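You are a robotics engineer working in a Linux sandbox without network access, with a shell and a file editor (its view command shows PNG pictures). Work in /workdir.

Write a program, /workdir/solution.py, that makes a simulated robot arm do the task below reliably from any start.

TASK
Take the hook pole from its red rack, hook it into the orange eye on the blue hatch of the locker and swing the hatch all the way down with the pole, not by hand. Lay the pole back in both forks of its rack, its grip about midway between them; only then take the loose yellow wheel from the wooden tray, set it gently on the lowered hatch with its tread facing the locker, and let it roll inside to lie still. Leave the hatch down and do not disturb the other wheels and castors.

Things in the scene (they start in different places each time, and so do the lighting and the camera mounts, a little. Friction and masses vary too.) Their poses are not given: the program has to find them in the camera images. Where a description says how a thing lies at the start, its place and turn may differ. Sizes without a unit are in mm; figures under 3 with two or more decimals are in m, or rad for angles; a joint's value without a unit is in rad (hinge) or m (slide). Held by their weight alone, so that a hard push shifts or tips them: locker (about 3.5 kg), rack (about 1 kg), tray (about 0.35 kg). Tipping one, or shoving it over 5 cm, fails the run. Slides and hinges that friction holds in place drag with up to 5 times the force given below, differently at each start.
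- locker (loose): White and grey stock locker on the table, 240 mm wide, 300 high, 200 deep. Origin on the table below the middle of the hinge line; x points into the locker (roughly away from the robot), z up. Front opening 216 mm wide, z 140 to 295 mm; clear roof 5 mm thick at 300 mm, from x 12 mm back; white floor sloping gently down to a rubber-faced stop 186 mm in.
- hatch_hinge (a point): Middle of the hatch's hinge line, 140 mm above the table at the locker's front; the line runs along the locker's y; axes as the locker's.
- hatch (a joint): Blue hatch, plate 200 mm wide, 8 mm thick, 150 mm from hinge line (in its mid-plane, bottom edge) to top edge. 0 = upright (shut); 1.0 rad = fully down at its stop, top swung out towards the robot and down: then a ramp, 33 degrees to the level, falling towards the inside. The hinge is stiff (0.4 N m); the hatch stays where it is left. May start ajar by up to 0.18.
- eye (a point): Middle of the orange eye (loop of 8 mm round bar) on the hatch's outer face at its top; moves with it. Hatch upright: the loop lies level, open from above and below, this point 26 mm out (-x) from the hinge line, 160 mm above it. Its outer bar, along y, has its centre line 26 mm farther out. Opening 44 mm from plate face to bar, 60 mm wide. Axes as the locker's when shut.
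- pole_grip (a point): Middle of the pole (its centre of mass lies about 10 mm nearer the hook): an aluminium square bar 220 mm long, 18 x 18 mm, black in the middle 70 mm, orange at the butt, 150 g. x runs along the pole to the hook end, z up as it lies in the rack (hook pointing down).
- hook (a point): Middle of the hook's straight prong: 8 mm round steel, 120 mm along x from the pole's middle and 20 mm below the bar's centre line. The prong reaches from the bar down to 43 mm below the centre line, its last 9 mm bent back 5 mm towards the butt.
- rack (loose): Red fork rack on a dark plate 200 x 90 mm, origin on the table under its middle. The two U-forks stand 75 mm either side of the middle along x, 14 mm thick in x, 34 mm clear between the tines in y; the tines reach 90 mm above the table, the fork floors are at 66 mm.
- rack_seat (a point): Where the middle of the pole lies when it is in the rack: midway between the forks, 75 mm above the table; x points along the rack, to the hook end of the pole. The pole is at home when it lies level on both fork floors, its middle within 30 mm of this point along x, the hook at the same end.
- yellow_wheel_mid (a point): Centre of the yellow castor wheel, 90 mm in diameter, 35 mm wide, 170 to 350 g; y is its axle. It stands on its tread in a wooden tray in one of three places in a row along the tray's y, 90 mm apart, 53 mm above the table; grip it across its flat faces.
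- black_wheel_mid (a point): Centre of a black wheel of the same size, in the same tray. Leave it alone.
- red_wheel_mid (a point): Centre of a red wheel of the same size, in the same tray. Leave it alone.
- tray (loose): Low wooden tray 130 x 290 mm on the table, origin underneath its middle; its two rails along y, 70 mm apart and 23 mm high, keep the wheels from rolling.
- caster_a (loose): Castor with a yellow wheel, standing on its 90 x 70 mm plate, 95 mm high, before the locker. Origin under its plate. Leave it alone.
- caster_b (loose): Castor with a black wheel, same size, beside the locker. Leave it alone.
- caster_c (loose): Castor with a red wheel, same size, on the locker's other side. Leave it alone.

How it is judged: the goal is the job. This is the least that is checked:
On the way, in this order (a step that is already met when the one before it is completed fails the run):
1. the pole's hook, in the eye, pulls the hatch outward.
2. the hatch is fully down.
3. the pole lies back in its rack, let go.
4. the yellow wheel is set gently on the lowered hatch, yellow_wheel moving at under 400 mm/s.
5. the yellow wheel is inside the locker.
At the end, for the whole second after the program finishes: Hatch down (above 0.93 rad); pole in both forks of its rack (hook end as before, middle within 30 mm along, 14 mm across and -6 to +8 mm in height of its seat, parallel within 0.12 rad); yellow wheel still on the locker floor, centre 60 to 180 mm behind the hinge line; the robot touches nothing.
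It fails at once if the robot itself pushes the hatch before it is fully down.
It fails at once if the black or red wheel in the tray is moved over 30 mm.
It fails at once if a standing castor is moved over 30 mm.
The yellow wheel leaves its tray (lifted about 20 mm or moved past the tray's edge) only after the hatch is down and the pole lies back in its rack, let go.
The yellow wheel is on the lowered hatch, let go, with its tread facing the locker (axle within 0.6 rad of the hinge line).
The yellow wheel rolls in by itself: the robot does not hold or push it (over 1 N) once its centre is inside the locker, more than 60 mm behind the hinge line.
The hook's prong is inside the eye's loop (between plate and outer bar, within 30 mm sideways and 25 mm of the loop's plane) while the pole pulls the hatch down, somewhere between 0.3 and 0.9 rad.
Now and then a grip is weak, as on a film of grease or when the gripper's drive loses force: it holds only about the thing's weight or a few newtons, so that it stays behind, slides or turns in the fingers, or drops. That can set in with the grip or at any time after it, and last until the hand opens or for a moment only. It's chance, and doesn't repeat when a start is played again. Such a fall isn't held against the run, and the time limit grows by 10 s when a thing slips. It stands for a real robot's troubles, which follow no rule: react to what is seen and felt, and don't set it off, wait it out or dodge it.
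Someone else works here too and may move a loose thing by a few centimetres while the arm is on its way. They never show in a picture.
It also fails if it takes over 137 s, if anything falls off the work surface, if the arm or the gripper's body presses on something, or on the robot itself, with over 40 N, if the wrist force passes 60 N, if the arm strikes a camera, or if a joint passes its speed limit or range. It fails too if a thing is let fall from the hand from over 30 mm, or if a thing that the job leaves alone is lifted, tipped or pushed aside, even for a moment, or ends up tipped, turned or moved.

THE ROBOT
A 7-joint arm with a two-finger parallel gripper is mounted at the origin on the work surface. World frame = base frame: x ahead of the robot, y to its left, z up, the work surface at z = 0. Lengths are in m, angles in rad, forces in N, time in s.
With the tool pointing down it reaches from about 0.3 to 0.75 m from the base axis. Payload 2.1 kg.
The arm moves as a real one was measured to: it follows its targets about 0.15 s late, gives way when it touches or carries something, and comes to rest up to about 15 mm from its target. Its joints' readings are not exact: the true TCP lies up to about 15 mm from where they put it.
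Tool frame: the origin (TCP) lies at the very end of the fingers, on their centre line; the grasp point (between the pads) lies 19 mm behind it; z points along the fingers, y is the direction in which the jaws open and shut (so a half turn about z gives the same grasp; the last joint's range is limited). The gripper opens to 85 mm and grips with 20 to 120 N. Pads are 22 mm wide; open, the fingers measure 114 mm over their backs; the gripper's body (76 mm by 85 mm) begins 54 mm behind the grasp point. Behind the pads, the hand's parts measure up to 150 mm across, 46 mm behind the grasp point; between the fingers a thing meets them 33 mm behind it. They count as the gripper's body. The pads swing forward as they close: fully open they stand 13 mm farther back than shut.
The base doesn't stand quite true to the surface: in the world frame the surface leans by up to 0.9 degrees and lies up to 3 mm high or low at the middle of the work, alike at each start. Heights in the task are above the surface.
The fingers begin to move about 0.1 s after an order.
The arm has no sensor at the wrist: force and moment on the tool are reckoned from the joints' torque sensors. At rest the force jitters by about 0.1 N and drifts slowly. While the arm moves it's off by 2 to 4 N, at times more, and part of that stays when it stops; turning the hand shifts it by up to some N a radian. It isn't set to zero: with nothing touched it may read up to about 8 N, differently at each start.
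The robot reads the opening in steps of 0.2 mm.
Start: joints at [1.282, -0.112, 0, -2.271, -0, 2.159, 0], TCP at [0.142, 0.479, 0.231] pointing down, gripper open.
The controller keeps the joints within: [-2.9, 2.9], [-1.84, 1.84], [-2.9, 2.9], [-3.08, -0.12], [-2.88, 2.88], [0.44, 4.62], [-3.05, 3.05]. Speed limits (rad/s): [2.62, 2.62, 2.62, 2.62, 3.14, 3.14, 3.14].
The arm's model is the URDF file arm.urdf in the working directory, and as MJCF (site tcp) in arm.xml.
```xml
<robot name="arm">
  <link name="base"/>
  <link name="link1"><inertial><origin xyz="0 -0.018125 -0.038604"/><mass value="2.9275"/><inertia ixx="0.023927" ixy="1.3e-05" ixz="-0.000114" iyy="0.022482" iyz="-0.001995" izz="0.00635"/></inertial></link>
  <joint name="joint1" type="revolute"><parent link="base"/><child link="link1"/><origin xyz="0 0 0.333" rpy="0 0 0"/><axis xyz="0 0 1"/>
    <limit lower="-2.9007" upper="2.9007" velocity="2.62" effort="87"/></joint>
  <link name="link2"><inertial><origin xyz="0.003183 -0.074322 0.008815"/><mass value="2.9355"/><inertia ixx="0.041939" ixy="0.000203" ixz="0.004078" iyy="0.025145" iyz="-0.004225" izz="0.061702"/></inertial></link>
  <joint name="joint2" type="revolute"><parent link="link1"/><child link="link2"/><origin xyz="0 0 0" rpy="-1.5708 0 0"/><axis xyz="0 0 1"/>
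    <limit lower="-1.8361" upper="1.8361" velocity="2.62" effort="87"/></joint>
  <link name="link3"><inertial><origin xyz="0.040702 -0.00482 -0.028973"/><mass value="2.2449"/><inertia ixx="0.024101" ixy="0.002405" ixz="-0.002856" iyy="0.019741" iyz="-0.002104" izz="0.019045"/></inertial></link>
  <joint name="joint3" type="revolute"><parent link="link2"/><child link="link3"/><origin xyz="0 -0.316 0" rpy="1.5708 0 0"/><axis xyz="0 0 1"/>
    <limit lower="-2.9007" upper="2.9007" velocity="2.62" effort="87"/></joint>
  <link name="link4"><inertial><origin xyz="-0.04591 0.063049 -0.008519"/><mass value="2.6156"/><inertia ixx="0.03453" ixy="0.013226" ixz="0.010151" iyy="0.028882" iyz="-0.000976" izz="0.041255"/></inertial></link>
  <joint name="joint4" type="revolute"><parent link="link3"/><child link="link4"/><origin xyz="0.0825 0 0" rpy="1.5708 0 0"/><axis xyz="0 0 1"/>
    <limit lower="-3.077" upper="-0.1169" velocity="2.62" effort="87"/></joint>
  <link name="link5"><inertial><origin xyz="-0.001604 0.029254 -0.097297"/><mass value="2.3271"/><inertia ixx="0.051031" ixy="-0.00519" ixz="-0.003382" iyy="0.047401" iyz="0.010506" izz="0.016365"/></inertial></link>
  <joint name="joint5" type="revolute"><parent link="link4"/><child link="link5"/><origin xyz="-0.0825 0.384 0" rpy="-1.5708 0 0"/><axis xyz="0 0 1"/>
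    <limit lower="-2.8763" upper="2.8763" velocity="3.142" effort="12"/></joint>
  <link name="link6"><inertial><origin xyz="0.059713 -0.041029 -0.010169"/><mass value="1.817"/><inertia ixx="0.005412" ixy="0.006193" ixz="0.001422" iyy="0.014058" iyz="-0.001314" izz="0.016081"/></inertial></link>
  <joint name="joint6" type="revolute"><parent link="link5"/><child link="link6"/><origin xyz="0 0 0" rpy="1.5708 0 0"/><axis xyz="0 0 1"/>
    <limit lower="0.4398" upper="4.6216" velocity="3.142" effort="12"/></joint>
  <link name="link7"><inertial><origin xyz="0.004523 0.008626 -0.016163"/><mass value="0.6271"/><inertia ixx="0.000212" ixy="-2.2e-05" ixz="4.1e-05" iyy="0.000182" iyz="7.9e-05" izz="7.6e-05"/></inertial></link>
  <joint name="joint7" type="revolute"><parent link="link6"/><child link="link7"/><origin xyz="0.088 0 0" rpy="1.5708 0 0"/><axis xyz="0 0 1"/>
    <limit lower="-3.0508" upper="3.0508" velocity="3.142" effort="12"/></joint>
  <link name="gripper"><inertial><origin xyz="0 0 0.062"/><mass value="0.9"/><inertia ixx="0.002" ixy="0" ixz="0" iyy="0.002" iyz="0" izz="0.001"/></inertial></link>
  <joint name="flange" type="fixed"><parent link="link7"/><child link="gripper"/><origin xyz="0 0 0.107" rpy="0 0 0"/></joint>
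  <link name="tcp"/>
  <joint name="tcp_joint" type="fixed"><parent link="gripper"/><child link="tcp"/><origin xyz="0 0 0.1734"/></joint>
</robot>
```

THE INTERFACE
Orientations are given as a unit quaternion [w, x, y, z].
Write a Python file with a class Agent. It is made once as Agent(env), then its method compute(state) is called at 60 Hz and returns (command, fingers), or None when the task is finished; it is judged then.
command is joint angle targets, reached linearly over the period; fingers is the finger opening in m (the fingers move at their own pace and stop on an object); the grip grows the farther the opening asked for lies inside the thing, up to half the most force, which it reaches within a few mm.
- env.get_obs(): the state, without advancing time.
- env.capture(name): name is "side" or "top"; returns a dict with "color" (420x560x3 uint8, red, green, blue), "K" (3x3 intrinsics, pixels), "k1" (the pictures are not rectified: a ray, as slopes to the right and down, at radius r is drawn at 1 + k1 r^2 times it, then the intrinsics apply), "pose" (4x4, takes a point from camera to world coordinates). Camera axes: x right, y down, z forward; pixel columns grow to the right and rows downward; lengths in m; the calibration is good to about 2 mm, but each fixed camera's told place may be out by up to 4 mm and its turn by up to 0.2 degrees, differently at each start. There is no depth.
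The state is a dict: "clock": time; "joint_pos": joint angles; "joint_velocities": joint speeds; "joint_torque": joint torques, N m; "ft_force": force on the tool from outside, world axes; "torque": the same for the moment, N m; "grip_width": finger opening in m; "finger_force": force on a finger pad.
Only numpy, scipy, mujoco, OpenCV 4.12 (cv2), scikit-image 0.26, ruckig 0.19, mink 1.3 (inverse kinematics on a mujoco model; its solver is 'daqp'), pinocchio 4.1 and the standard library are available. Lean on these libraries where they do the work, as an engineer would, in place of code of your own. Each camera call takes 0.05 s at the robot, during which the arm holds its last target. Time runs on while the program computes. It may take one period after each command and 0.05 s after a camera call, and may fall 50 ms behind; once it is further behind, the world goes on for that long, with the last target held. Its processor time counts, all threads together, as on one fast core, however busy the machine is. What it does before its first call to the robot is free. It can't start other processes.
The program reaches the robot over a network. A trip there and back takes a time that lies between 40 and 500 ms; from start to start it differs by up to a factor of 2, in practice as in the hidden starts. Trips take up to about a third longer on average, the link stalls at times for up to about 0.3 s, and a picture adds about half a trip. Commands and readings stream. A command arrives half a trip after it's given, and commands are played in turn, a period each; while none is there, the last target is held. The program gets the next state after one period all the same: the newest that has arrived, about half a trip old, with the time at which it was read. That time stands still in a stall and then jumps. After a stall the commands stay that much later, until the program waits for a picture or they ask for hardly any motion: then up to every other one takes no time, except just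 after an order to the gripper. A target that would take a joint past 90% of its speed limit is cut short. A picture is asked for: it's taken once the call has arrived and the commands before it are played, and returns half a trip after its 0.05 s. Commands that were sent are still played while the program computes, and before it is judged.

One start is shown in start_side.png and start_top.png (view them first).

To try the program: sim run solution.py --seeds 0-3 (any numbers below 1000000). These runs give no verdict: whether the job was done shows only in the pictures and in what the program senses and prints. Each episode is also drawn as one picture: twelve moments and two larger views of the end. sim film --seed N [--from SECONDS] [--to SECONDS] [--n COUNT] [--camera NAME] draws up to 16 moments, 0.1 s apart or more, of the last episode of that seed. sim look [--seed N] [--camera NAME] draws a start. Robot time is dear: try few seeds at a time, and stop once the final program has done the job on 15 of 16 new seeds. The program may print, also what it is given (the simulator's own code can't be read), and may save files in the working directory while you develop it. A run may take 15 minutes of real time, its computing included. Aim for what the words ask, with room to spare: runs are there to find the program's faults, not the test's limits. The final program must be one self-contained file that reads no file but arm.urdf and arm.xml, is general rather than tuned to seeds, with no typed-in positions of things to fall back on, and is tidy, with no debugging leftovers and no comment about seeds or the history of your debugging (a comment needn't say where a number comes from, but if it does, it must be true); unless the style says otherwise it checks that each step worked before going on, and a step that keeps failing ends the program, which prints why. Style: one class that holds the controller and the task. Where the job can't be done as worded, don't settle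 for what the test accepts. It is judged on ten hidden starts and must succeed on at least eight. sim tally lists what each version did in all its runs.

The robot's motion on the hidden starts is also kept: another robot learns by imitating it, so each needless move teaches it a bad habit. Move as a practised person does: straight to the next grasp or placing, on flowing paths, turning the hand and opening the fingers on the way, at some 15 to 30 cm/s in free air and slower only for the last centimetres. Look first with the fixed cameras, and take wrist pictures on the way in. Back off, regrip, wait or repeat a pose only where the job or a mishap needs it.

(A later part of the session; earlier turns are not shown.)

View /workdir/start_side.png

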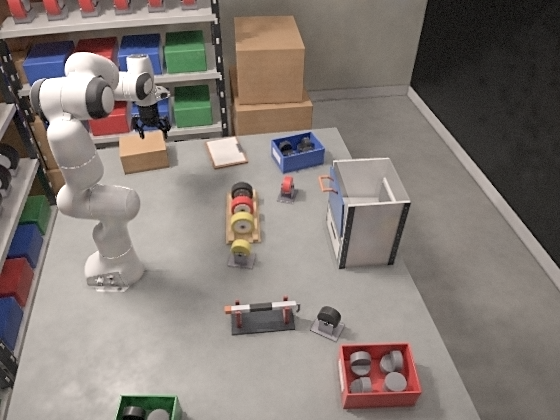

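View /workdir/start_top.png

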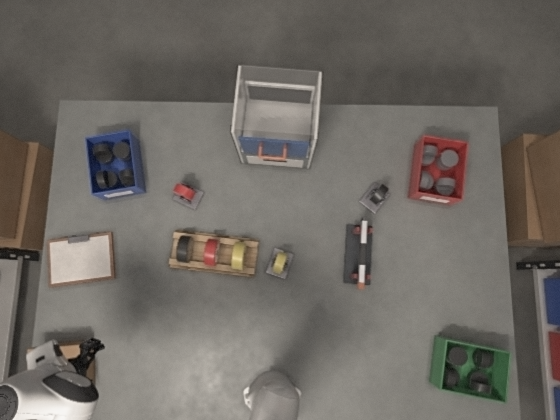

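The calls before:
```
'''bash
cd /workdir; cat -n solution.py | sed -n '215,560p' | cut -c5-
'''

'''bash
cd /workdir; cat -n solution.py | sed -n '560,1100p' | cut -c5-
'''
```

```text
15	
16	
17	def bulk(opening, held=None, in_hand=None):
18	    """Balls, rows of centre and radius, that cover the hand and what it holds, in the tool frame."""
19	    balls = [(0, 0, z, 0.047) for z in np.arange(-0.33, -0.1, 0.044)] + [(0.05, 0.05, -0.2, 0.04)]
20	    balls += [(0, s * (opening / 2 + out), z, radius)
21	              for s in (-1, 1) for out, z, radius in ((0.004, -0.015, 0.016), (0.014, -0.06, 0.025))]
22	    if held == "pole":
23	        balls += [(*apply(in_hand, (x, 0, 0)), 0.013) for x in np.linspace(-0.1, 0.115, 9)]
24	        balls += [(*apply(in_hand, (0.118, 0, -0.036)), 0.008)]
25	    if held == "wheel":
26	        balls += [(*in_hand[:3, 3], 0.047)]
27	    return np.array(balls)
28	
29	
30	def gaps(obstacle, centres, radii):
31	    """The least distance to a box for each row of balls."""
32	    to_box, low, high = obstacle
33	    points = apply(to_box, centres)
34	    return (np.linalg.norm(points - np.clip(points, low, high), axis=2) - radii).min(1)
35	
36	
37	class Agent:
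38	    def __init__(self, env):
39	        cv2.setNumThreads(1)
40	        self.env = env
41	        self.model = mujoco.MjModel.from_xml_path("arm.xml")
42	        self.data = mujoco.MjData(self.model)
43	        self.ik = mink.Configuration(self.model)
44	        self.tool_task = mink.FrameTask("tcp", "site", position_cost=1.0, orientation_cost=0.5)
45	        self.posture_task = mink.PostureTask(self.model, cost=[0, 0, 0.02, 0, 0.02, 0, 0], gain=0.02)
46	        self.posture_task.set_target(np.zeros(7))
47	        self.limits = [mink.ConfigurationLimit(self.model, min_distance_from_limits=0.07),
48	                       mink.VelocityLimit(self.model, {f"joint{i}": 1.7 for i in range(1, 8)})]
49	
50	        self.thing_parts, self.robot_parts = thing_parts(), []
51	        self.pictures, self.first_pictures = {}, {}
52	        self.other_yellow = np.zeros((0, 3))
53	        self.parent = {"surface": "world"}
54	        self.local = {"surface": pose((0, 0, SURFACE_HEIGHT), SURFACE_LEAN)}
55	        self.joint_error = np.zeros(7)
56	        self.cov = np.zeros((STATE_SIZE, STATE_SIZE))
57	        self.loosen("hand", [0.008] * 7)
58	
59	        self.state = env.get_obs()
60	        self.q = np.array(self.state["joint_pos"])     # where the joints should read
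61	        self.last_q, self.targets = self.q.copy(), self.q.copy()
62	        self.speed, self.stuck = np.zeros(7), np.zeros(7)
63	        self.fingers = self.state["grip_width"]
64	        self.weight, self.push, self.load = 0.0, np.zeros(6), np.zeros(6)
65	        self.start = self.planned()
66	
67	        self.way_out = []                              # legs that take the hand clear of where it is
68	        self.held = self.lost = self.source = None
69	        self.lifting = self.must_put_back = self.hooked = self.needs_regrip = False
70	        self.surveyed = self.wheel_released = self.done = False
71	        self.pulls = 0
72	        self.script = self.run()
73	
74	    def compute(self, state):
75	        self.state = state
76	        try:
77	            next(self.script)
78	        except StopIteration:
79	            return None
80	        return self.joint_targets(), self.fingers
81	
82	    # ------------------------------------------------------------------ where things are
83	
84	    def forward(self, q):
85	        """Tool pose for true joint angles; also leaves the joints' axes in self.data."""
86	        self.data.qpos[:] = q
87	        mujoco.mj_kinematics(self.model, self.data)
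88	        T = np.eye(4)
89	        T[:3, :3], T[:3, 3] = self.data.site_xmat[0].reshape(3, 3), self.data.site_xpos[0]
90	        return T
91	
92	    def world(self, name):
93	        if name == "world":
94	            return np.eye(4)
95	        if name == "hand":
96	            return self.forward(self.state["joint_pos"] + self.joint_error)
97	        return self.world(self.parent[name]) @ self.local[name]
98	
99	    def lineage(self, name):
00	        """The frame and those that carry it."""
01	        return [name] + (self.lineage(self.parent[name]) if name in self.parent else [])
02	
03	    def put(self, name, parent, T, sigma):
04	        """Start a frame's estimate afresh; sigma is along and about its own axes."""
05	        self.parent[name], self.local[name] = parent, T
06	        self.cov[STATE[name], :] = self.cov[:, STATE[name]] = 0
07	        self.loosen(name, sigma)
08	
09	    def loosen(self, name, sigma):
10	        self.cov[STATE[name], STATE[name]] += np.diag(np.square(sigma))
11	
12	    def hatch_angle(self):
13	        return -turn_of(self.local["hatch"])[1]
14	
15	    def hatch_at(self, angle):
16	        return self.world("locker") @ pose((0, 0, HINGE_HEIGHT), (0, -angle, 0))
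17	
18	    def hook_roll(self):
19	        """How far the prong is turned about the pole from pointing down: a number of quarter turns, in rad."""
20	        return turn_of(self.local["hook"])[0]
21	
22	    def grip_point(self):
23	        """The grasp point in the pole's frame."""
24	        return apply(between(self.world("pole"), self.world("hand")), (0, 0, -PAD))
25	
26	    def pole_is_home(self):
27	        T = between(self.world("rack") @ pose((0, 0, SEAT_HEIGHT)), self.world("pole"))
28	        return (self.parent["pole"] != "hand" and abs(self.hook_roll()) < 0.1
29	                and np.all(np.abs(T[:3, 3]) < (0.022, 0.012, 0.006)) and np.linalg.norm(turn_of(T)[1:]) < 0.11)
30	
31	    # ------------------------------------------------------------------ seeing
32	
33	    def shoot(self, cameras=CAMERAS):
34	        self.pictures = {}
35	        for camera in cameras:
36	            shot = self.env.capture(camera)
37	            if camera not in self.local:
38	                self.put(camera, "world", np.array(shot["pose"]), [0.0025] * 3 + [0.002] * 3)
39	            rgb = shot["color"].astype(np.float32)
40	            rgb /= np.median(rgb[140:330:4, 180:380:4].reshape(-1, 3), axis=0)
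41	            contrast = {colour: cv2.transform(rgb, np.array([mix], np.float32)) for colour, mix in CONTRAST.items()}
42	            self.pictures[camera] = Picture(np.array(shot["K"]), shot["k1"], rgb, contrast, {})
43	            self.first_pictures.setdefault(camera, rgb)
44	        self.state = self.env.get_obs()
45	        self.forward(self.state["joint_pos"] + self.joint_error)
46	        joints, axes = self.data.xanchor.copy(), self.data.xaxis.copy()
47	        self.robot_parts = hand_parts(self.state["grip_width"], self.state["joint_pos"][6]) + [
48	            part("world", None, rod(joints[1], joints[3], 0.09)),
49	            part("world", None, rod(joints[3], joints[5], 0.075)),
50	            part("world", None, rod(joints[5] - 0.1 * axes[5], joints[5] + 0.055 * axes[5], 0.06))]
51	
52	    def likeness(self, camera, colour):
53	        """How much each pixel looks like a colour, from 0 to 1; "new" is what has changed since the start."""
54	        rgb, known = self.pictures[camera].rgb, self.pictures[camera].likeness
55	        if colour not in known:
56	            if colour == "dark":
57	                known[colour] = np.clip((0.8 - rgb.mean(2)) * 4, 0, 1)
58	            elif colour == "new":
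59	                change = rgb - self.first_pictures[camera]
60	                known[colour] = np.clip(np.abs(change - cv2.medianBlur(change[::4, ::4], 5).repeat(4, 0).repeat(4, 1)).max(2) * 6 - 0.4, 0, 1)
61	            else:
62	                log = np.log(rgb + 0.08)
63	                a, b = log[..., 0] - log[..., 1], log[..., 1] - log[..., 2]
64	                hue, tolerance = np.radians(HUES[colour]).astype(np.float32)
65	                known[colour] = np.clip(np.hypot(a, b) * 6 - 0.5, 0, 1) * np.exp(-((np.arctan2(b, a) - hue) / tolerance) ** 2)
66	        return known[colour]
67	
68	    def project(self, camera, points):
69	        picture, T = self.pictures[camera], self.local[camera]
70	        p = (points - T[:3, 3]) @ T[:3, :3]
71	        slopes = p[..., :2] / p[..., 2:]
72	        slopes *= 1 + picture.k1 * (slopes[..., :1] ** 2 + slopes[..., 1:] ** 2)
73	        return slopes * np.diag(picture.K)[:2] + picture.K[:2, 2]
74	
75	    def rays(self, camera, pixels):
76	        picture = self.pictures[camera]
77	        slopes = cv2.undistortPoints(pixels.reshape(-1, 1, 2).astype(float), picture.K, np.array([picture.k1, 0, 0, 0]))
78	        return np.c_[slopes[:, 0], np.ones(len(slopes))] @ self.local[camera][:3, :3].T
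79	
80	    def first_hits(self, camera, pixels, parts, poses):
81	        """For each pixel, the index of the nearest part in it (or -1) and that part's depth."""
82	        rays, eye = self.rays(camera, pixels), self.local[camera][:3, 3]
83	        index, depth = np.full(len(rays), -1), np.full(len(rays), np.inf)
84	        for i, p in enumerate(parts):
85	            T = poses[p.frame]
86	            corners = self.project(camera, apply(T, p.corners))
87	            near = np.flatnonzero(np.all((pixels > corners.min(0)) & (pixels < corners.max(0)), axis=1))
88	            if len(near):
89	                normals = p.planes[:, :3] @ T[:3, :3].T
90	                rate = rays[near] @ normals.T + 1e-12
91	                t = -(normals @ (eye - T[:3, 3]) + p.planes[:, 3]) / rate
92	                enter, leave = np.where(rate < 0, t, 0).max(1), np.where(rate > 0, t, np.inf).min(1)
93	                hit = (enter < leave) & (enter < depth[near])
94	                index[near[hit]], depth[near[hit]] = i, enter[hit]
95	        return index, depth
96	
97	    def outlines(self, names):
98	        """Points on the visible outline of each coloured part of the named frames, with outward normals."""
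99	        parts = [p for p in self.thing_parts if p.frame in self.local] + self.robot_parts
00	        poses = {frame: self.world(frame) for frame in {p.frame for p in parts}}
01	        frames, colours = np.array([p.frame for p in parts]), np.array([p.colour for p in parts] + [None])
02	        found = []
03	        for camera in self.pictures:
04	            owners, points, normals, pixels = [], [], [], []
05	            for i, p in enumerate(parts):
06	                if p.colour and p.frame in names:
07	                    drawn = self.project(camera, apply(poses[p.frame], p.corners))
08	                    ring = cv2.convexHull(drawn.astype(np.float32), returnPoints=False).ravel()
09	                    sides = drawn[np.roll(ring, -1)] - drawn[ring]
10	                    lengths = np.linalg.norm(sides, axis=1)
11	                    ends = np.cumsum(lengths)
12	                    along = np.arange(0.7, ends[-1], np.clip(ends[-1] / 40, 1.5, 3.5))
13	                    k = np.searchsorted(ends, along)
14	                    back = ((ends[k] - along) / lengths[k])[:, None]
15	                    owners.append(np.full(len(k), i))
16	                    points.append(back * p.corners[ring[k]] + (1 - back) * p.corners[np.roll(ring, -1)[k]])
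17	                    normals.append(sides[k][:, ::-1] * (1, -1) / lengths[k, None])
18	                    pixels.append(drawn[ring[k]] + (1 - back) * sides[k])
19	            owners, points, normals, pixels = map(np.concatenate, (owners, points, normals, pixels))
20	            hits = self.first_hits(camera, np.r_[pixels - 0.7 * normals, pixels + 2 * normals], parts, poses)
21	            (inside, outside), (depth_in, depth_out) = (np.split(a, 2) for a in hits)
22	            seen = (inside == owners) & (colours[outside] != colours[owners]) & (depth_out > depth_in - 0.02)
23	            seen &= np.all((pixels > 6) & (pixels < np.array(self.pictures[camera].rgb.shape[1::-1]) - 7), axis=1)
24	            for frame, colour in sorted({(parts[i].frame, parts[i].colour) for i in np.unique(owners[seen])}):
25	                mine = seen & (frames[owners] == frame) & (colours[owners] == colour)
26	                found.append(Outline(camera, frame, colour, points[mine], normals[mine]))
27	        return found
28	
29	    def edge_offsets(self, outline, pixels, reach):
30	        """How far along its normal each outline point is from its edge in the picture, and how clear that is."""
31	        steps = span(reach + 0.5, 0.5)
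32	        image = self.pictures[outline.camera].contrast[outline.colour]
33	        profile = sample(image, pixels[:, None] + span(reach + 1.5, 0.5)[:, None] * outline.normals[:, None])
34	        drop = profile[:, :-4] - profile[:, 4:]
35	        is_peak = (drop[:, 1:-1] >= drop[:, :-2]) & (drop[:, 1:-1] > drop[:, 2:])
36	        merit = is_peak * drop[:, 1:-1] * np.exp(-(steps[1:-1] / reach) ** 2)
37	        best, rows = merit.argmax(1) + 1, np.arange(len(pixels))
38	        before, peak, after = drop[rows, best - 1], drop[rows, best], drop[rows, best + 1]
39	        offsets = steps[best] + 0.25 * np.clip((after - before) / np.maximum(2 * peak - before - after, 1e-6), -1, 1)
40	        return offsets, np.clip((peak - 0.04) / 0.12, 0, 1) * (merit.max(1) > 0)
41	
42	    def edge_jacobian(self, outline, points, poses):
43	        """How the state moves outline points along their normals, in pixels."""
44	        T = poses[outline.camera]
45	        p = (points - T[:3, 3]) @ T[:3, :3]
46	        gradient = np.c_[outline.normals, -(outline.normals * p[:, :2]).sum(1) / p[:, 2]]
47	        gradient = gradient * (self.pictures[outline.camera].K[0, 0] / p[:, 2:]) @ T[:3, :3].T
48	        moment = np.cross(points, gradient)
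49	        J = np.zeros((len(points), STATE_SIZE))
50	        for name in self.lineage(outline.frame) + [outline.camera]:
51	            if name == "hand":
52	                J[:, STATE[name]] = moment @ self.data.xaxis.T + gradient @ np.cross(self.data.xanchor, self.data.xaxis).T
53	            elif name in STATE:
54	                R, origin = poses[name][:3, :3], poses[name][:3, 3]
55	                J[:, STATE[name]] = np.c_[gradient @ R, moment @ R + gradient @ np.cross(origin, R.T).T]
56	        J[:, STATE[outline.camera]] *= -1
57	        return J
58	
59	    def fit(self, names, coarse=(5, 3.5)):
60	        """Iterated Kalman update from the outlines; returns the share of each frame's outline that was found."""
61	        moved = np.zeros(STATE_SIZE)
62	        for reaches in (coarse, (2.5, 2, 2)):
63	            outlines = self.outlines(names)
64	            for reach in reaches:
65	                poses = {name: self.world(name) for name in (*self.local, "hand")}
66	                info, pull = np.zeros_like(self.cov), np.zeros(STATE_SIZE)
67	                found, total = Counter(), Counter()
68	                for o in outlines:
69	                    points = apply(poses[o.frame], o.points)
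70	                    offsets, clear = self.edge_offsets(o, self.project(o.camera, points), reach)
71	                    J = self.edge_jacobian(o, points, poses)
72	                    weight = clear / (1 + (2.5 * offsets / reach) ** 2) / (0.5 + len(points) / 60)
73	                    info += J.T @ (weight[:, None] * J)
74	                    pull += J.T @ (weight * offsets)
75	                    found[o.frame] += np.sum((clear > 0.3) & (np.abs(offsets) < 1.2))
76	                    total[o.frame] += len(points)
77	                cov = np.linalg.solve(np.eye(STATE_SIZE) + self.cov @ info, self.cov)
78	                step = cov @ (pull + info @ moved) - moved
79	                moved += step
80	                self.joint_error += step[STATE["hand"]]
81	                for name in self.local.keys() & STATE.keys():
82	                    self.local[name] = self.local[name] @ pose(*step[STATE[name]].reshape(2, 3))
83	        self.cov = (cov + cov.T) / 2
84	        return {name: found[name] / max(total[name], 10) for name in names}
85	
86	    def carried_by(self, *names):
87	        return [frame for frame in (*self.local, "hand") if set(names) & set(self.lineage(frame))]
88	
89	    def search(self, name, moves, reluctance=0.0):
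90	        """Of the given moves of a frame (rows of shift and turn), make the one that best matches the pictures.
91	
92	        A move must beat staying put by the share given as reluctance. Returns the move and its score."""
93	        moves = np.r_[np.zeros((1, 6)), moves]
94	        T = self.world(name)
95	        turns = Rotation.from_rotvec(moves[:, 3:]).as_matrix().transpose(0, 2, 1)
96	        score = np.zeros(len(moves))
97	        for o in self.outlines(self.carried_by(name)):
98	            picture, camera = self.pictures[o.camera], self.local[o.camera]
99	            stride = 1 + len(o.points) // 24
00	            points = apply(self.world(o.frame), o.points[::stride])
01	            depth = (points - camera[:3, 3]) @ camera[:3, 2:3]
02	            outward = o.normals[::stride] @ camera[:3, :2].T * 1.5 * depth / picture.K[0, 0]
03	            probes = apply(np.linalg.inv(T), np.r_[points - outward, points + outward])
04	            pixels = self.project(o.camera, apply(T, probes @ turns + moves[:, None, :3]))
05	            inside, outside = np.split(sample(cv2.GaussianBlur(picture.contrast[o.colour], (0, 0), 0.8), pixels), 2, axis=1)
06	            score += np.sqrt(stride) * np.tanh((inside - outside) / 0.2).sum(1)
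07	        best = score.argmax() if score.max() > score[0] + reluctance * abs(score[0]) else 0
08	        self.local[name] = self.local[name] @ pose(*moves[best].reshape(2, 3))
09	        return moves[best], score[best]
10	
11	    def choose(self, name, starts, moves):
12	        """Search about each of several poses of a frame and keep the best; returns its score."""
13	        results = []
14	        for start in starts:
15	            self.local[name] = start
16	            results.append((self.search(name, moves)[1], self.local[name]))
17	        score, self.local[name] = max(results, key=lambda result: result[0])
18	        return score
19	
20	    def shows(self, name, colour):
21	        """How well the pictures show a colour just inside a thing's outline, from 0 to 1."""
22	        values = [sample(self.likeness(o.camera, colour),
23	                         self.project(o.camera, apply(self.world(name), o.points)) - 2 * o.normals)
24	                  for o in self.outlines([name]) if o.colour == colour]
25	        return np.concatenate(values).mean() if values else 0.0
26	
27	    def on_level(self, pixels, height):
28	        """The points at a height over the surface that pixels of the top picture show, in the surface's frame."""
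29	        surface = self.local["surface"]
30	        eye, rays = between(surface, self.local["top"])[:3, 3], self.rays("top", pixels) @ surface[:3, :3]
31	        return eye + rays * (height - eye[2]) / rays[:, 2:]
32	
33	    def points_in(self, colours, heights):
34	        """Where the top picture's pixels that have all of some colours would lie at each of some heights."""
35	        rows, columns = np.nonzero(np.all([self.likeness("top", colour)[::2, ::2] > 0.4 for colour in colours], axis=0))
36	        if not len(rows):
37	            return np.zeros((0, 3))
38	        pixels = 2.0 * np.c_[columns, rows][::1 + len(rows) * len(heights) // 1500]
39	        return np.concatenate([self.on_level(pixels, height) for height in heights])
40	
41	    def spot(self, marks, yaws, pitches=(0,), anchors=None):
42	        """The few likeliest poses on the surface of a thing with given marks, (colour, point, weight) each.
43	
44	        The first mark is tried at every anchor: unless given, wherever the top picture has its colour."""
45	        key, origin, _ = marks[0]
46	        anchors = self.points_in([key], [origin[2]]) if anchors is None else anchors
47	        if not len(anchors):
48	            raise Mishap(f"nothing {key} is in sight")
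49	        turns = Rotation.from_euler("ZY", grid(yaws, pitches))
50	        score = np.zeros((len(anchors), len(turns)))
51	        for camera, (colour, point, weight) in itertools.product(CAMERAS, marks):
52	            points = apply(self.local["surface"], anchors[:, None] + turns.apply(np.subtract(point, origin)))
53	            score += weight * sample(self.likeness(camera, colour), self.project(camera, points))
54	        places, poses = anchors[:, None] - turns.apply(origin), []
55	        for _ in range(3):
56	            i, k = np.unravel_index(score.argmax(), score.shape)
57	            poses.append(pose(places[i, k], turns[k].as_rotvec()))
58	            score[np.linalg.norm(places - places[i, k], axis=2) < 0.03] = -np.inf
59	        return poses
60
```

```text
60	
61	    def spot_locker(self):
62	        ajar = pose((0, 0, HINGE_HEIGHT), (0, -0.09, 0))
63	        marks = [("orange", apply(ajar, (x, y, 0.16)), 1) for x, y in ((-0.052, 0), (-0.035, -0.034), (-0.035, 0.034))]
64	        marks += [("blue", apply(ajar, (0, y, 0.135)), 1) for y in (-0.09, 0, 0.09)]
65	        marks += [("dark", (x, -0.122, z), 0.5) for x in (0.011, 0.189) for z in (0.03, 0.15, 0.27)]
66	        marks += [("dark", (0.1, y, 0.3), -1.5) for y in (-0.115, 0.115)]
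67	        self.put("locker", "surface", np.eye(4), (0.01, 0.01, 0, 0, 0, 0.05))
68	        self.put("hatch", "locker", ajar, (0, 0, 0, 0, 0.1, 0))
69	        self.choose("locker", self.spot(marks, span(1.0, 0.07)), slides(0.024, 0.006, 0.24, 0.04))
70	        self.search("hatch", tilts(0.12, 0.02))
71	
72	    def spot_rack(self):
73	        marks = [("orange", (-0.1, 0, 0.08), 3), ("dark", (0, 0, 0.08), 2)]
74	        marks += [("red", (x, y, 0.085), 1) for x in (-0.075, 0.075) for y in (-0.022, 0.022)]
75	        marks += [(colour, (x, 0, 0.084), -1.5) for x in (-0.055, 0.055) for colour in ("dark", "red", "wood")]
76	        self.put("rack", "surface", np.eye(4), (0.01, 0.01, 0, 0, 0, 0.05))
77	        self.put("pole", "rack", pose((0, 0, SEAT_HEIGHT)), (0.01, 0.005, 0, 0, 0, 0.03))
78	        self.parent["hook"], self.local["hook"] = "pole", np.eye(4)
79	        self.choose("rack", self.spot(marks, span(np.pi, 0.1)), slides(0.015, 0.005, 0.12, 0.04))
80	
81	    def spot_tray(self):
82	        def lay_out(tray, slot):
83	            self.put("tray", "surface", tray, (0.01, 0.01, 0, 0, 0, 0.05))
84	            tops = {y: self.project("top", apply(self.world("tray"), [(0, y, 0.095)])) for y in SLOTS if y != slot}
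85	            black, red = sorted(tops, key=lambda y: sample(self.pictures["top"].contrast["red"], tops[y])[0])
86	            for name, y in (("wheel", slot), ("red wheel", red), ("black wheel", black)):
87	                self.put(name, "tray", pose((0, y, WHEEL_HEIGHT)), (0.002, 0.005, 0, 0, 0, 0.03))
88	
89	        results = []
90	        for slot in SLOTS[1:]:    # the tray is the same both ways round
91	            marks = [("yellow", (x, slot, 0.095), 2) for x in (0, -0.02, 0.02)]
92	            marks += [("wood", (x, y, 0.02), 1) for x in (-0.05, 0.05) for y in (-0.135, -0.045, 0.045, 0.135)]
93	            for tray in self.spot(marks, span(np.pi, 0.1))[:2]:
94	                lay_out(tray, slot)
95	                results.append((self.search("tray", slides(0.02, 0.005, 0.15, 0.05))[1], self.local["tray"], slot))
96	        lay_out(*max(results, key=lambda result: result[0])[1:])
97	        yellow, top = self.points_in(["yellow"], [0.085]), apply(self.local["tray"] @ self.local["wheel"], (0, 0, 0.032))
98	        self.other_yellow = yellow[np.linalg.norm(yellow - top, axis=1) > 0.065]
99	
00	    def spot_lying_pole(self):
01	        """Find the pole on the surface or on whatever it fell on, and which way its prong points."""
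02	        marks = [("orange", (-0.1, 0, 0), 3)] + [("dark", (x, 0, 0), 0.7) for x in (-0.025, 0.025)]
03	        marks += [("new", (x, 0, 0), 1) for x in (-0.07, -0.025, 0.025, 0.06, 0.095)]
04	        marks += [("dark", (x, 0, 0), -0.7) for x in (-0.06, 0.06)]
05	        anchors = self.points_in(["orange", "new"], np.arange(0.01, 0.125, 0.01))
06	        starts = [self.local["rack"] @ pose((0, 0, SEAT_HEIGHT))]
07	        if len(anchors):
08	            starts += self.spot(marks, span(np.pi, 0.07), span(0.6, 0.12), anchors)
09	            starts += [pose((*T[:2, 3], 0.009), (0, 0, yaw_of(T))) for T in starts[1:]]
10	        self.put("pole", "surface", starts[0], (0.01, 0.01, 0.01, 0, 0.1, 0.1))
11	        self.local["hook"] = np.eye(4)
12	        self.choose("pole", starts, grid(span(0.01, 0.005), span(0.01, 0.005), span(0.01, 0.005), [0], span(0.08, 0.08), span(0.06, 0.06)))
13	        self.fit(["pole"])
14	
15	        def prong_score(roll):
16	            prong = apply(self.world("pole") @ roll, [(0.119, 0, -z) for z in np.arange(0.016, 0.042, 0.004)])
17	            under_surface = apply(np.linalg.inv(self.local["surface"]), prong[-1])[2] < -0.01
18	            return -1 if under_surface else sum(sample(self.likeness(c, "new"), self.project(c, prong)).sum() for c in CAMERAS)
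19	
20	        if not self.pole_is_home():
21	            self.local["hook"] = max((pose(turn=(k * np.pi / 2, 0, 0)) for k in range(4)), key=prong_score)
22	
23	    def spot_loose_wheel(self):
24	        """Find the wheel standing on its tread, leaving out whatever else was yellow at the start."""
25	        anchors = self.points_in(["yellow"], [0.09])
26	        if len(self.other_yellow):
27	            anchors = anchors[cdist(anchors, self.other_yellow).min(1) > 0.035]
28	        marks = [("yellow", (WHEEL_RADIUS * np.sin(a), y, WHEEL_RADIUS * np.cos(a)), 1)
29	                 for a in (0, -0.5, 0.5, -1, 1) for y in (0, -0.01, 0.01)]
30	        starts = self.spot(marks, span(np.pi / 2, 0.1), anchors=anchors)
31	        self.put("wheel", "surface", starts[0], (0.01, 0.01, 0.005, 0, 0, 0.1))
32	        self.choose("wheel", starts, slides(0.012, 0.004, 0.3, 0.1))
33	        self.fit(["wheel"])
34	
35	    def wheel_in_locker(self):
36	        """The middle of the yellow seen through the locker's roof, in the locker's frame, or None."""
37	        points = apply(np.linalg.inv(self.local["locker"]), self.points_in(["yellow"], [0.19]))
38	        points = points[(points[:, 0] > -0.02) & (points[:, 0] < 0.21) & (np.abs(points[:, 1]) < 0.12)]
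39	        return points.mean(0) if len(points) >= 8 else None
40	
41	    def follow(self, name):
42	        """Catch up with a thing that may have been slid over the surface since the last look."""
43	        move = self.search(name, slides(0.056, 0.007, 0.24, 0.08), reluctance=0.03)[0]
44	        if move.any():
45	            move = move + self.search(name, slides(0.006, 0.003, 0.06, 0.02))[0]
46	        self.loosen(name, np.abs(move) + (0.003, 0.003, 0, 0, 0, 0.015))
47	
48	    def follow_hatch(self):
49	        self.choose("hatch", [pose((0, 0, HINGE_HEIGHT), (0, -angle, 0)) for angle in (0.1, 0.38, 0.66, 0.94)], tilts(0.14, 0.02))
50	        self.loosen("hatch", (0, 0, 0, 0, 0.03, 0))
51	
52	    def follow_held_pole(self):
53	        """Catch up with a pole that may have slid or turned between the pads."""
54	        for slide, pitch in ((np.arange(-0.126, 0.04, 0.007), span(1.5, 0.1)), (span(0.006, 0.003), span(0.08, 0.02))):
55	            pivot = self.grip_point()
56	            options = grid(slide, [0], span(0.008, 0.008), [0], pitch, [0])
57	            shifts = pivot - Rotation.from_rotvec(options[:, 3:]).apply(pivot + options[:, :3])
58	            if not self.search("pole", np.c_[shifts, options[:, 3:]], reluctance=0.15)[0].any():
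59	                break
60	        self.loosen("pole", (0.003, 0, 0.003, 0, 0.04, 0))
61	
62	    def follow_held_wheel(self):
63	        self.search("wheel", grid(span(0.024, 0.004), [0], span(0.024, 0.004), [0], [0], [0]), reluctance=0.15)
64	        self.loosen("wheel", (0.003, 0, 0.003, 0, 0, 0))
65	
66	    # ------------------------------------------------------------------ moving
67	
68	    def joint_targets(self):
69	        """The planned joint angles, led by the stretch the arm's spring needs to follow them."""
70	        step = self.q - self.last_q
71	        change = 0.3 * (step / DT - self.speed)
72	        self.last_q, self.speed = self.q.copy(), self.speed + change
73	        self.stuck = np.clip(self.stuck + step / 0.002, -1, 1)
74	        self.load += 0.1 * (self.push + (0, 0, self.weight, 0, 0, 0) - self.load)
75	
76	        self.forward(self.q)
77	        mujoco.mj_comPos(self.model, self.data)
78	        mujoco.mj_makeM(self.model, self.data)
79	        tool, flange, inertial = np.zeros((6, 7)), np.zeros((6, 7)), np.zeros(7)
80	        mujoco.mj_jacSite(self.model, self.data, tool[:3], tool[3:], 0)
81	        mujoco.mj_jacBody(self.model, self.data, flange[:3], flange[3:], self.model.body("gripper").id)
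82	        mujoco.mj_mulM(self.model, self.data, inertial, np.clip(change / DT, -5, 5))
83	        torque = TORQUE_BIAS + FRICTION * self.stuck + inertial + tool.T @ self.load
84	        torque += (JOINT_DAMPING + flange.T @ FLANGE_DAMPING @ flange) @ step / DT
85	        targets = self.q + np.linalg.solve(JOINT_STIFFNESS + flange.T @ FLANGE_STIFFNESS @ flange, torque)
86	        self.targets += np.clip(targets - self.targets, -JOINT_RATE * DT, JOINT_RATE * DT)
87	        return np.clip(self.targets, self.model.jnt_range[:, 0] + 0.03, self.model.jnt_range[:, 1] - 0.03)
88	
89	    def planned(self):
90	        return self.forward(self.q + self.joint_error)
91	
92	    def steer(self, T):
93	        self.ik.update(self.q + self.joint_error)
94	        self.tool_task.set_target(mink.SE3.from_matrix(T))
95	        velocity = mink.solve_ik(self.ik, [self.tool_task, self.posture_task], DT, "daqp", 1e-6, limits=self.limits)
96	        self.q = self.q + velocity * DT
97	
98	    def path(self, legs):
99	        """Tool positions, turns and pushes, one per period, flowing through the legs with rounded corners."""
00	        start = self.planned()
01	        knots, times = [np.r_[start[:3, 3], 0, 0, 0, self.push]], [0.0]
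02	        for leg in legs:
03	            knots.append(np.r_[leg.pose[:3, 3], cv2.Rodrigues(start[:3, :3].T @ leg.pose[:3, :3])[0].ravel(), leg.push])
04	            distance, angle = np.linalg.norm((knots[-1] - knots[-2])[:6].reshape(2, 3), axis=1)
05	            times.append(times[-1] + max(distance / leg.speed, angle / TURN_RATE, 1e-6))
06	        window = np.hanning(41)
07	        ticks = np.arange(4 - len(window), times[-1] / DT + len(window) - 2) * DT
08	        rough = np.array([np.interp(ticks, times, column) for column in np.transpose(knots)])
09	        radius = np.hypot(rough[0], rough[1])
10	        rough[:2] *= np.maximum(min(INNER_REACH, radius[0], radius[-1]) / radius, 1)
11	        path = np.transpose([np.convolve(column, window / window.sum(), "valid") for column in rough])
12	        return path[:, :3], start[:3, :3] @ Rotation.from_rotvec(path[:, 3:6]).as_matrix(), path[:, 6:]
13	
14	    def move(self, *legs):
15	        """Follow the legs; where the joints cannot keep up, the path waits for them."""
16	        for position, turn, self.push in zip(*self.path(legs)):
17	            T = pose(position)
18	            T[:3, :3] = turn
19	            for _ in range(round(1.0 / DT)):
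20	                self.steer(T)
21	                yield
22	                if np.linalg.norm(self.planned()[:3, 3] - position) < 0.008:
23	                    break
24	            else:
25	                raise Mishap("the arm cannot follow its path")
26	
27	    def obstacles(self, hatch_angle):
28	        """Boxes to keep clear of, (world to box, low corner, high corner) each; the last covers all the low things."""
29	        hatch = self.hatch_at(hatch_angle)
30	        return [(np.linalg.inv(T), np.array(low), np.array(high)) for T, low, high in (
31	            (self.world("locker"), (0, -0.122, 0), (0.2, 0.122, 0.305)),
32	            (hatch, (-0.004, -0.1, 0), (0.004, 0.1, 0.15)),
33	            (hatch, (-0.056, -0.038, 0.14), (0, 0.038, 0.164)),
34	            (self.world("surface"), (-2, -2, 0), (2, 2, CLUTTER_HEIGHT)))]
35	
36	    def leaning(self, name, grasp_at, rise, nearest):
37	        """Of the grasps grasp_at(lean), the most upright that lets hand and thing come and go past the lowered hatch.
38	
39	        The hand must still be able to come within a distance nearest of the base axis with that lean."""
40	        def room(lean):
41	            grasp = grasp_at(lean)
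42	            balls = bulk(OPENING, name, between(grasp, self.world(name)))
43	            centres = np.array([apply(backed(grasp, d / np.cos(lean)), balls[:, :3]) for d in np.linspace(0, rise, 5)])
44	            return min(0.02, *(gaps(obstacle, centres, balls[:, 3]).min() for obstacle in self.obstacles(HATCH_STOP)[:-1]))
45	
46	        most = np.clip((nearest - WRIST_REACH - 0.015) / WRIST_BACK, 0, MOST_LEAN)
47	        least = np.interp(self.world(name)[0, 3], (0.35, 0.48), (0.0, 0.18))
48	        return max(np.linspace(min(least, most), most, 6), key=room)
49	
50	    def travel(self, goal):
51	        """Leave by the way out and go to a tool pose by the shortest of a few routes that keeps clear."""
52	        way_out, self.way_out = self.way_out, []
53	        start, obstacles = way_out[-1].pose if way_out else self.planned(), self.obstacles(self.hatch_angle())
54	        balls = bulk(WIDTH[self.held], self.held, self.local[self.held]) if self.held else bulk(self.fingers)
55	
56	        def intrusion(legs):
57	            positions, turns = (a[::4] for a in self.path(way_out + legs)[:2])
58	            first = np.linalg.norm(positions - start[:3, 3], axis=1).argmin()
59	            positions, turns = positions[first:], turns[first:]
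60	            centres = positions[:, None] + balls[:, :3] @ turns.transpose(0, 2, 1)
61	            gone, left = (np.linalg.norm(positions - positions[end], axis=1) for end in (0, -1))
62	            wrist = np.hypot(*(positions - WRIST_BACK * turns[:, :, 2]).T[:2]) - WRIST_REACH
63	            worst = 0.0
64	            for gap in [wrist] + [gaps(obstacle, centres, balls[:, 3]) for obstacle in obstacles]:
65	                wanted = np.minimum(CLEARANCE, np.minimum(gap[0] + 0.2 * gone, gap[-1] + 0.2 * left) - 0.004)
66	                worst = max(worst, (wanted - gap).max())
67	            return worst
68	
69	        def vias(here, there):
70	            towards = np.r_[(there - here)[:3, 3], turn_of(between(here, there))]
71	            return [shifted(here @ pose(turn=share * towards[3:]), share * towards[:3] + (0, 0, up) - back * outward)
72	                    for share in (0.02, 0.25) for up in (0, 0.05, 0.12) for back in (0, 0.06, 0.14)]
73	
74	        def length(route):
75	            return np.linalg.norm(np.diff([T[:3, 3] for T in (start, *route, goal)], axis=0), axis=1).sum()
76	
77	        outward = self.world("locker")[:3, 0]
78	        best, lowest = None, np.inf
79	        for route in sorted(itertools.product(vias(start, goal), vias(goal, start)), key=length):
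80	            if length(route) >= lowest:
81	                break
82	            legs = [Leg(T, FAST) for T in (*route, goal)]
83	            cost = length(route) + 15 * intrusion(legs)
84	            if cost < lowest:
85	                best, lowest = legs, cost
86	        yield from self.move(*way_out, *best)
87	        if np.linalg.norm(turn_of(between(start, goal))) > 0.8:    # the wrist is slow to settle after a wide turn
88	            yield from self.wait(0.5)
89	
90	    def wait(self, seconds):
91	        for _ in range(round(seconds / DT)):
92	            yield
93	
94	    def until(self, condition, seconds):
95	        """Hold still until the readings, which come late, meet a condition; returns whether they did."""
96	        for _ in range(round(seconds / DT)):
< truncated lines 238-265 >
...a grasp pose and close on the thing."""
25	        self.way_out = [Leg(backed(grasp, 0.08), NEAR)]
26	        yield from self.move(Leg(backed(grasp, 0.055), NEAR), Leg(backed(grasp, 0.01), NEAR), Leg(grasp, SLOW))
27	        if not (yield from self.until(self.has_arrived, 1.2)):
28	            raise Mishap(f"something is in the way of the fingers at the {name}")
29	        opening, self.fingers = self.fingers, 0.0
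30	        yield from self.until(lambda: not self.is_weak() or self.state["grip_width"] < 0.005, 1.8)
31	        if abs(self.state["grip_width"] - WIDTH[name]) > 0.005 or self.is_weak():
32	            self.fingers = opening
33	            yield from self.until(lambda: self.state["grip_width"] > opening - 0.005, 1.8)
34	            raise Mishap(f"the fingers got no firm hold of the {name}")
35	        T = between(self.world("hand"), self.world(name))
36	        pitch = np.arctan2(-T[2, 0], T[0, 0]) if name == "pole" else 0.0
37	        self.source = Source(self.parent[name], self.local[name], grasp)
38	        self.put(name, "hand", pose((T[0, 3], 0, T[2, 3]), (0, pitch, 0)) @ DOWN, (0.003, 0.0005, 0.003, 0.01, 0, 0.005))
39	        self.held, self.weight, self.lifting = name, WEIGHT[name], True
40	
41	    def let_go(self, opening, parent, T, sigma):
42	        self.put(self.held, parent, T, sigma)
43	        self.held, self.weight, self.fingers = None, 0.0, opening
44	        self.lifting = self.must_put_back = self.hooked = False
45	
46	    # ------------------------------------------------------------------ the task
47	
48	    def run(self):
49	        failures = Counter()
50	        while not self.done:
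51	            step = self.next_step()
52	            try:
53	                for _ in step():
54	                    yield
55	                    self.check_hold()
56	            except Mishap as mishap:
57	                failures[step] += 1
58	                print(f"{self.state['clock']:.1f} s, {step.__name__}: {mishap}")
59	                yield from self.brake()
60	                if failures[step] == TRIES:
61	                    print(f"Stopping: {step.__name__} failed {TRIES} times, last because {mishap}.")
62	                    return
63	        print("Done: the hatch is down, the pole is in its rack and the wheel lies still in the locker.")
64	
65	    def next_step(self):
66	        if not self.surveyed:
67	            return self.survey
68	        if self.lost:
69	            return self.find_lost
70	        if self.must_put_back:
71	            return self.put_back
72	        hatch_down = self.hatch_angle() > HATCH_DOWN
73	        if self.held == "pole":
74	            if hatch_down or self.needs_regrip or abs(self.hook_roll()) > 0.1:
75	                return self.rack_pole
76	            return self.pull_hatch if self.hooked else self.reach_eye
77	        if self.held == "wheel":
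78	            return self.roll_wheel
79	        if not (hatch_down and self.pole_is_home()):
80	            return self.take_pole
81	        return self.watch_wheel if self.wheel_released else self.take_wheel
82	
83	    def check_hold(self):
84	        """Notice a grip that goes weak as a thing is lifted, and a thing that has left the fingers."""
85	        name = self.held
86	        if not name:
87	            return
88	        self.lifting = self.lifting and self.is_over_source()
89	        if self.state["grip_width"] < WIDTH[name] - 0.009:
90	            here = self.planned()
91	            self.lost = None if self.lifting or self.must_put_back else name
92	            self.way_out = [Leg(shifted(here, (0, 0, max(0.2 - here[2, 3], 0.03))), NEAR)] if self.lost else []
93	            self.let_go(OPENING, self.source.parent, self.source.local, (0.005, 0.005, 0.002, 0, 0, 0.03))
94	            raise Mishap(f"the {name} slipped out of the fingers")
95	        if self.lifting and self.is_weak():
96	            self.lifting, self.must_put_back = False, True
97	            raise Mishap(f"the grip on the {name} has gone weak")
98	
99	    def put_back(self):
00	        """Set a weakly held thing down where it was taken, to grip it anew."""
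01	        grasp = self.source.grasp
02	        height = (self.planned() - grasp)[2, 3]
03	        yield from self.move(Leg(shifted(grasp, (0, 0, min(height, 0.11))), NEAR),
04	                             Leg(shifted(grasp, (0, 0, min(height, 0.015))), NEAR), Leg(grasp, SLOW))
05	        self.let_go(OPENING, self.source.parent, self.source.local, (0.005, 0.005, 0.002, 0, 0, 0.03))
06	        yield from self.wait(0.25)
07	        self.way_out = [Leg(backed(grasp, 0.06), NEAR)]
08	
09	    def look(self, cameras=CAMERAS):
10	        yield from self.wait(0.25)
11	        self.shoot(cameras)
12	        self.check_hold()
13	        self.loosen("hand", [0.001] * 7)
14	        if self.held == "pole":
15	            self.follow_held_pole()
16	        elif self.held == "wheel":
17	            self.follow_held_wheel()
18	
19	    def locate(self, *names):
20	        """Bring the hand, the named things and all they carry up to date; the things must be in sight."""
21	        for name in names:
22	            self.follow(name)
23	        if "locker" in names:
24	            self.search("hatch", tilts(0.2, 0.02), reluctance=0.1)
25	            self.loosen("hatch", (0, 0, 0, 0, 0.02, 0))
26	        self.require(self.fit(self.carried_by("hand", *names)), names)
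27	
28	    def require(self, found, names):
29	        for name in names:
30	            if found[name] < SEEN[name]:
31	                raise Mishap(f"the {name} cannot be made out")
32	
33	    def sees_pole(self, found):
34	        return found["pole"] + self.shows("pole", "orange") > 0.8
35	
36	    def survey(self):
37	        self.shoot()
38	        self.spot_locker()
39	        self.spot_rack()
40	        self.spot_tray()
41	        self.require(self.fit(self.carried_by("locker", "rack", "tray")), SEEN)
42	        self.surveyed = True
43	        yield
44	
45	    def take_pole(self):
46	        """Take the pole from its rack or, after a slip, from where it fell."""
47	        def grasp(lean):
48	            T = self.world("pole") @ pose((POLE_HOLD, 0, 0), (0, -lean, 0)) @ DOWN @ pose((0, 0, PAD))
49	            return shifted(T, (0, 0, max(-between(self.world("surface"), T)[2, 3], 0)))
50	
51	        in_rack = self.parent["pole"] == "rack"
52	        end_of_pull = apply(self.hatch_at(HATCH_STOP), EYE_BAR) - (CROOK[0] - POLE_HOLD) * self.world("locker")[:3, 0]
53	        lean = self.leaning("pole", grasp, 0.08, np.hypot(*end_of_pull[:2]))
54	        self.fingers = OPENING if in_rack else 0.042
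55	        yield from self.travel(raised(grasp(lean), max(0.085, 0.125 - grasp(lean)[2, 3])))
56	        yield from self.look()
57	        self.fit(["hand"], coarse=(9, 6, 4))
58	        if in_rack:
59	            self.follow("rack")
60	            self.search("pole", grid(span(0.04, 0.004), span(0.008, 0.004), [0], [0], [0], span(0.08, 0.04)), reluctance=0.1)
61	        self.loosen("pole", (0.003, 0.002, 0, 0, 0, 0.01))
62	        if not self.sees_pole(self.fit(self.carried_by("hand", "rack" if in_rack else "pole"))):
63	            self.lost = "pole"
64	            raise Mishap("the pole is not where it was")
65	        yield from self.grip("pole", grasp(lean))
66	        self.needs_regrip, self.pulls = not in_rack, 0
67	        lifted = shifted(self.planned(), (0, 0, 0.02))
68	        self.way_out = [Leg(lifted, NEAR), Leg(raised(lifted, max(0.07, 0.15 - lifted[2, 3])), FAST)]
69	
70	    def in_eye(self, angle, free=False, lift=0.0):
71	        """Tool pose with the pole level and the eye's bar in its crook, or with the prong free in the eye's gap."""
72	        T = self.world("locker")
73	        ahead = 0.02 - 0.009 * angle if free else 0.0
74	        T[:3, 3] = apply(self.hatch_at(angle), EYE_BAR) + T[:3, :3] @ ((ahead, 0, lift) - CROOK)
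75	        return self.hand_for(T)
76	
77	    def reach_eye(self):
78	        yield from self.travel(self.in_eye(self.hatch_angle(), free=True, lift=0.06))
79	        yield from self.look(["side"])
80	        self.locate("locker")
81	        if self.is_weak() or abs(self.grip_point()[0] - POLE_HOLD) > 0.04 or abs(turn_of(self.local["pole"] @ DOWN)[1]) > 0.6:
82	            self.needs_regrip = True
83	            raise Mishap("the pole is not held well enough to pull with")
84	        angle = self.hatch_angle()
85	        yield from self.pull_hatch([Leg(self.in_eye(angle, free=True, lift=0.042), NEAR),
86	                                    Leg(self.in_eye(angle, free=True, lift=0.004), 0.1)])
87	
88	    def pull_hatch(self, way_in=()):
89	        """Draw the eye along its arc to just past the stop, leaning on it harder each time it falls short."""
90	        legs, locker = [*way_in, Leg(self.in_eye(self.hatch_angle()), 0.06)], self.world("locker")
91	        strength = 3.0 + 3.0 * min(self.pulls, 2)
92	        for angle in np.linspace(self.hatch_angle(), HATCH_STOP + 0.04, 12)[1:]:
93	            T, bar = self.in_eye(angle), apply(self.hatch_at(angle), EYE_BAR)
94	            along_arc = np.cross(bar - apply(locker, (0, 0, HINGE_HEIGHT)), locker[:3, 1]) / np.linalg.norm(EYE_BAR)
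95	            force = strength * along_arc - 1.0 * locker[:3, 0]
96	            legs.append(Leg(T, 0.1, np.r_[force, np.cross(bar - T[:3, 3], force)]))
97	        self.pulls, self.hooked = self.pulls + 1, True
98	        for _ in self.move(*legs):
99	            yield
00	            if self.is_weak():
01	                yield from self.brake()
02	                break
03	        yield from self.wait(0.15)
04	        yield from self.look(["side"])
05	        self.follow_hatch()
06	        self.locate("locker")
07	
08	        angle = self.hatch_angle()
09	        crook = apply(between(self.world("hatch"), self.world("pole")), CROOK)
10	        self.hooked = np.linalg.norm((crook - EYE_BAR)[::2]) < 0.02
11	        if self.hooked:
12	            self.way_out = [Leg(self.in_eye(angle, free=True, lift=lift), speed)
13	                            for lift, speed in ((0.012, 0.06), (0.04, 0.1), (0.085, NEAR))]
14	        else:
15	            self.way_out = [Leg(shifted(self.planned(), (0, 0, 0.05) - 0.02 * locker[:3, 0]), NEAR)]
16	        if angle < HATCH_DOWN:
17	            self.needs_regrip = self.pulls >= 3 or self.is_weak() or abs(self.grip_point()[0] - POLE_HOLD) > 0.05
18	            raise Mishap(f"the hatch stands at {angle:.2f} rad" + ("" if self.hooked else " and the hook is not in the eye"))
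19	
20	    def rack_pole(self):
21	        """Lay the pole in the forks. One that was picked up on its side is rolled, to drop onto its next face."""
22	        roll = np.sign(self.hook_roll()) * 0.98 * (abs(self.hook_roll()) > 0.1)
23	
24	        def seat(lift):
25	            grip = self.grip_point()[0]
26	            clear_of_fork = (min(grip, -0.102) if grip < -0.075 else np.clip(grip, -0.048, 0.048)) - grip
27	            return self.hand_for(self.world("rack") @ pose((clear_of_fork, 0, SEAT_HEIGHT + lift + 0.004 * abs(roll)), (-roll, 0, 0)))
28	
29	        self.hooked = self.lifting = False
30	        yield from self.travel(raised(seat(0.03), 0.045))
31	        yield from self.look()
32	        self.locate("rack", "locker")
33	        if self.hatch_angle() < HATCH_DOWN and not (self.needs_regrip or roll):
34	            raise Mishap("the hatch has come up again")
35	        self.way_out = [Leg(seat(0.03), NEAR), Leg(raised(seat(0.03), 0.045), NEAR)]
36	        yield from self.move(Leg(seat(0.042), NEAR), Leg(seat(0.016), NEAR), Leg(seat(-0.002), SLOW))
37	        self.weight = 0.0
38	        if not (yield from self.until(self.has_arrived, 1.2)):
39	            self.weight = WEIGHT["pole"]
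40	            raise Mishap("the pole does not go down into the forks")
41	        along = between(self.world("rack"), self.world("pole"))[0, 3]
42	        self.let_go(0.045 if roll else OPENING, "rack", pose((along, 0, SEAT_HEIGHT)), (0.005, 0.005, 0.002, 0, 0.02, 0.04))
43	        self.local["hook"] = pose(turn=(self.hook_roll() - np.sign(roll) * np.pi / 2, 0, 0))
44	        yield from self.wait(0.25)
45	        self.way_out = [Leg(backed(self.planned(), 0.03), NEAR), Leg(backed(self.planned(), 0.09), FAST)]
46	
47	    def take_wheel(self):
48	        def grasp(lean):
49	            wheel = self.world("wheel")
50	            facing = (yaw_of(wheel) + np.pi / 2) % np.pi - np.pi / 2
51	            return pose(wheel[:3, 3], (0, 0, facing)) @ pose(turn=(0, -lean, 0)) @ DOWN @ pose((0, 0, PAD - WHEEL_HOLD))
52	
53	        def best_grasp():
54	            return grasp(self.leaning("wheel", grasp, 0.12, np.hypot(*self.world("wheel")[:2, 3]) - 0.05))
55	
56	        self.fingers = OPENING
57	        yield from self.travel(backed(best_grasp(), 0.08))
58	        yield from self.look()
59	        if self.parent["wheel"] == "tray":
60	            self.follow("tray")
61	        self.search("wheel", grid([0], span(0.04, 0.004), [0], [0], [0], [0]), reluctance=0.15)
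62	        self.loosen("wheel", (0.001, 0.003, 0, 0, 0, 0.01))
63	        self.follow("locker")
64	        self.loosen("hatch", (0, 0, 0, 0, 0.02, 0))
65	        found = self.fit(self.carried_by("hand", "tray", "wheel", "rack", "locker"))
66	        if not self.sees_pole(found):
67	            self.follow("rack")
68	            if not self.sees_pole(self.fit(self.carried_by("rack"))):
69	                self.lost = "pole"
70	        if self.lost or not self.pole_is_home():
71	            raise Mishap("the pole is not at home in its rack")
72	        if self.hatch_angle() < HATCH_DOWN:
73	            raise Mishap("the hatch has come up again")
74	        if self.shows("wheel", "yellow") < 0.18:
75	            self.lost = "wheel"
76	            raise Mishap("the wheel is not where it was")
77	        yield from self.grip("wheel", best_grasp())
78	        lifted = shifted(self.planned(), (0, 0, 0.02))
79	        self.way_out = [Leg(lifted, NEAR), Leg(raised(lifted, 0.1), FAST)]
80	
81	    def roll_wheel(self):
82	        def on_ramp(up, back=0.0):
83	            locker = self.world("locker")
84	            T = locker @ pose(turn=(0, -0.35, 0)) @ DOWN
85	            centre = apply(self.world("hatch"), (0.004 + WHEEL_RADIUS, 0, 0.075)) + locker[:3, :3] @ (-back, 0, up)
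86	            T[:3, 3] = centre - T[:3, :3] @ self.local["wheel"][:3, 3]
87	            return T
88	
89	        def is_supported():
90	            lifts.append(self.state["ft_force"][2] - hanging)
91	            return self.has_arrived(0.012) and np.mean(lifts) > 2.8
92	
93	        yield from self.travel(on_ramp(0.07, 0.055))
94	        yield from self.look(["side"])
95	        self.locate("locker")
96	        hanging, lifts = self.state["ft_force"][2], deque([0.0] * 10, maxlen=10)
97	        yield from self.move(Leg(on_ramp(0.014, 0.005), NEAR), Leg(on_ramp(-0.009), 0.05))
98	        self.weight = 0.0
99	        if not (yield from self.until(is_supported, 1.0)):
00	            yield from self.look(["side"])
```

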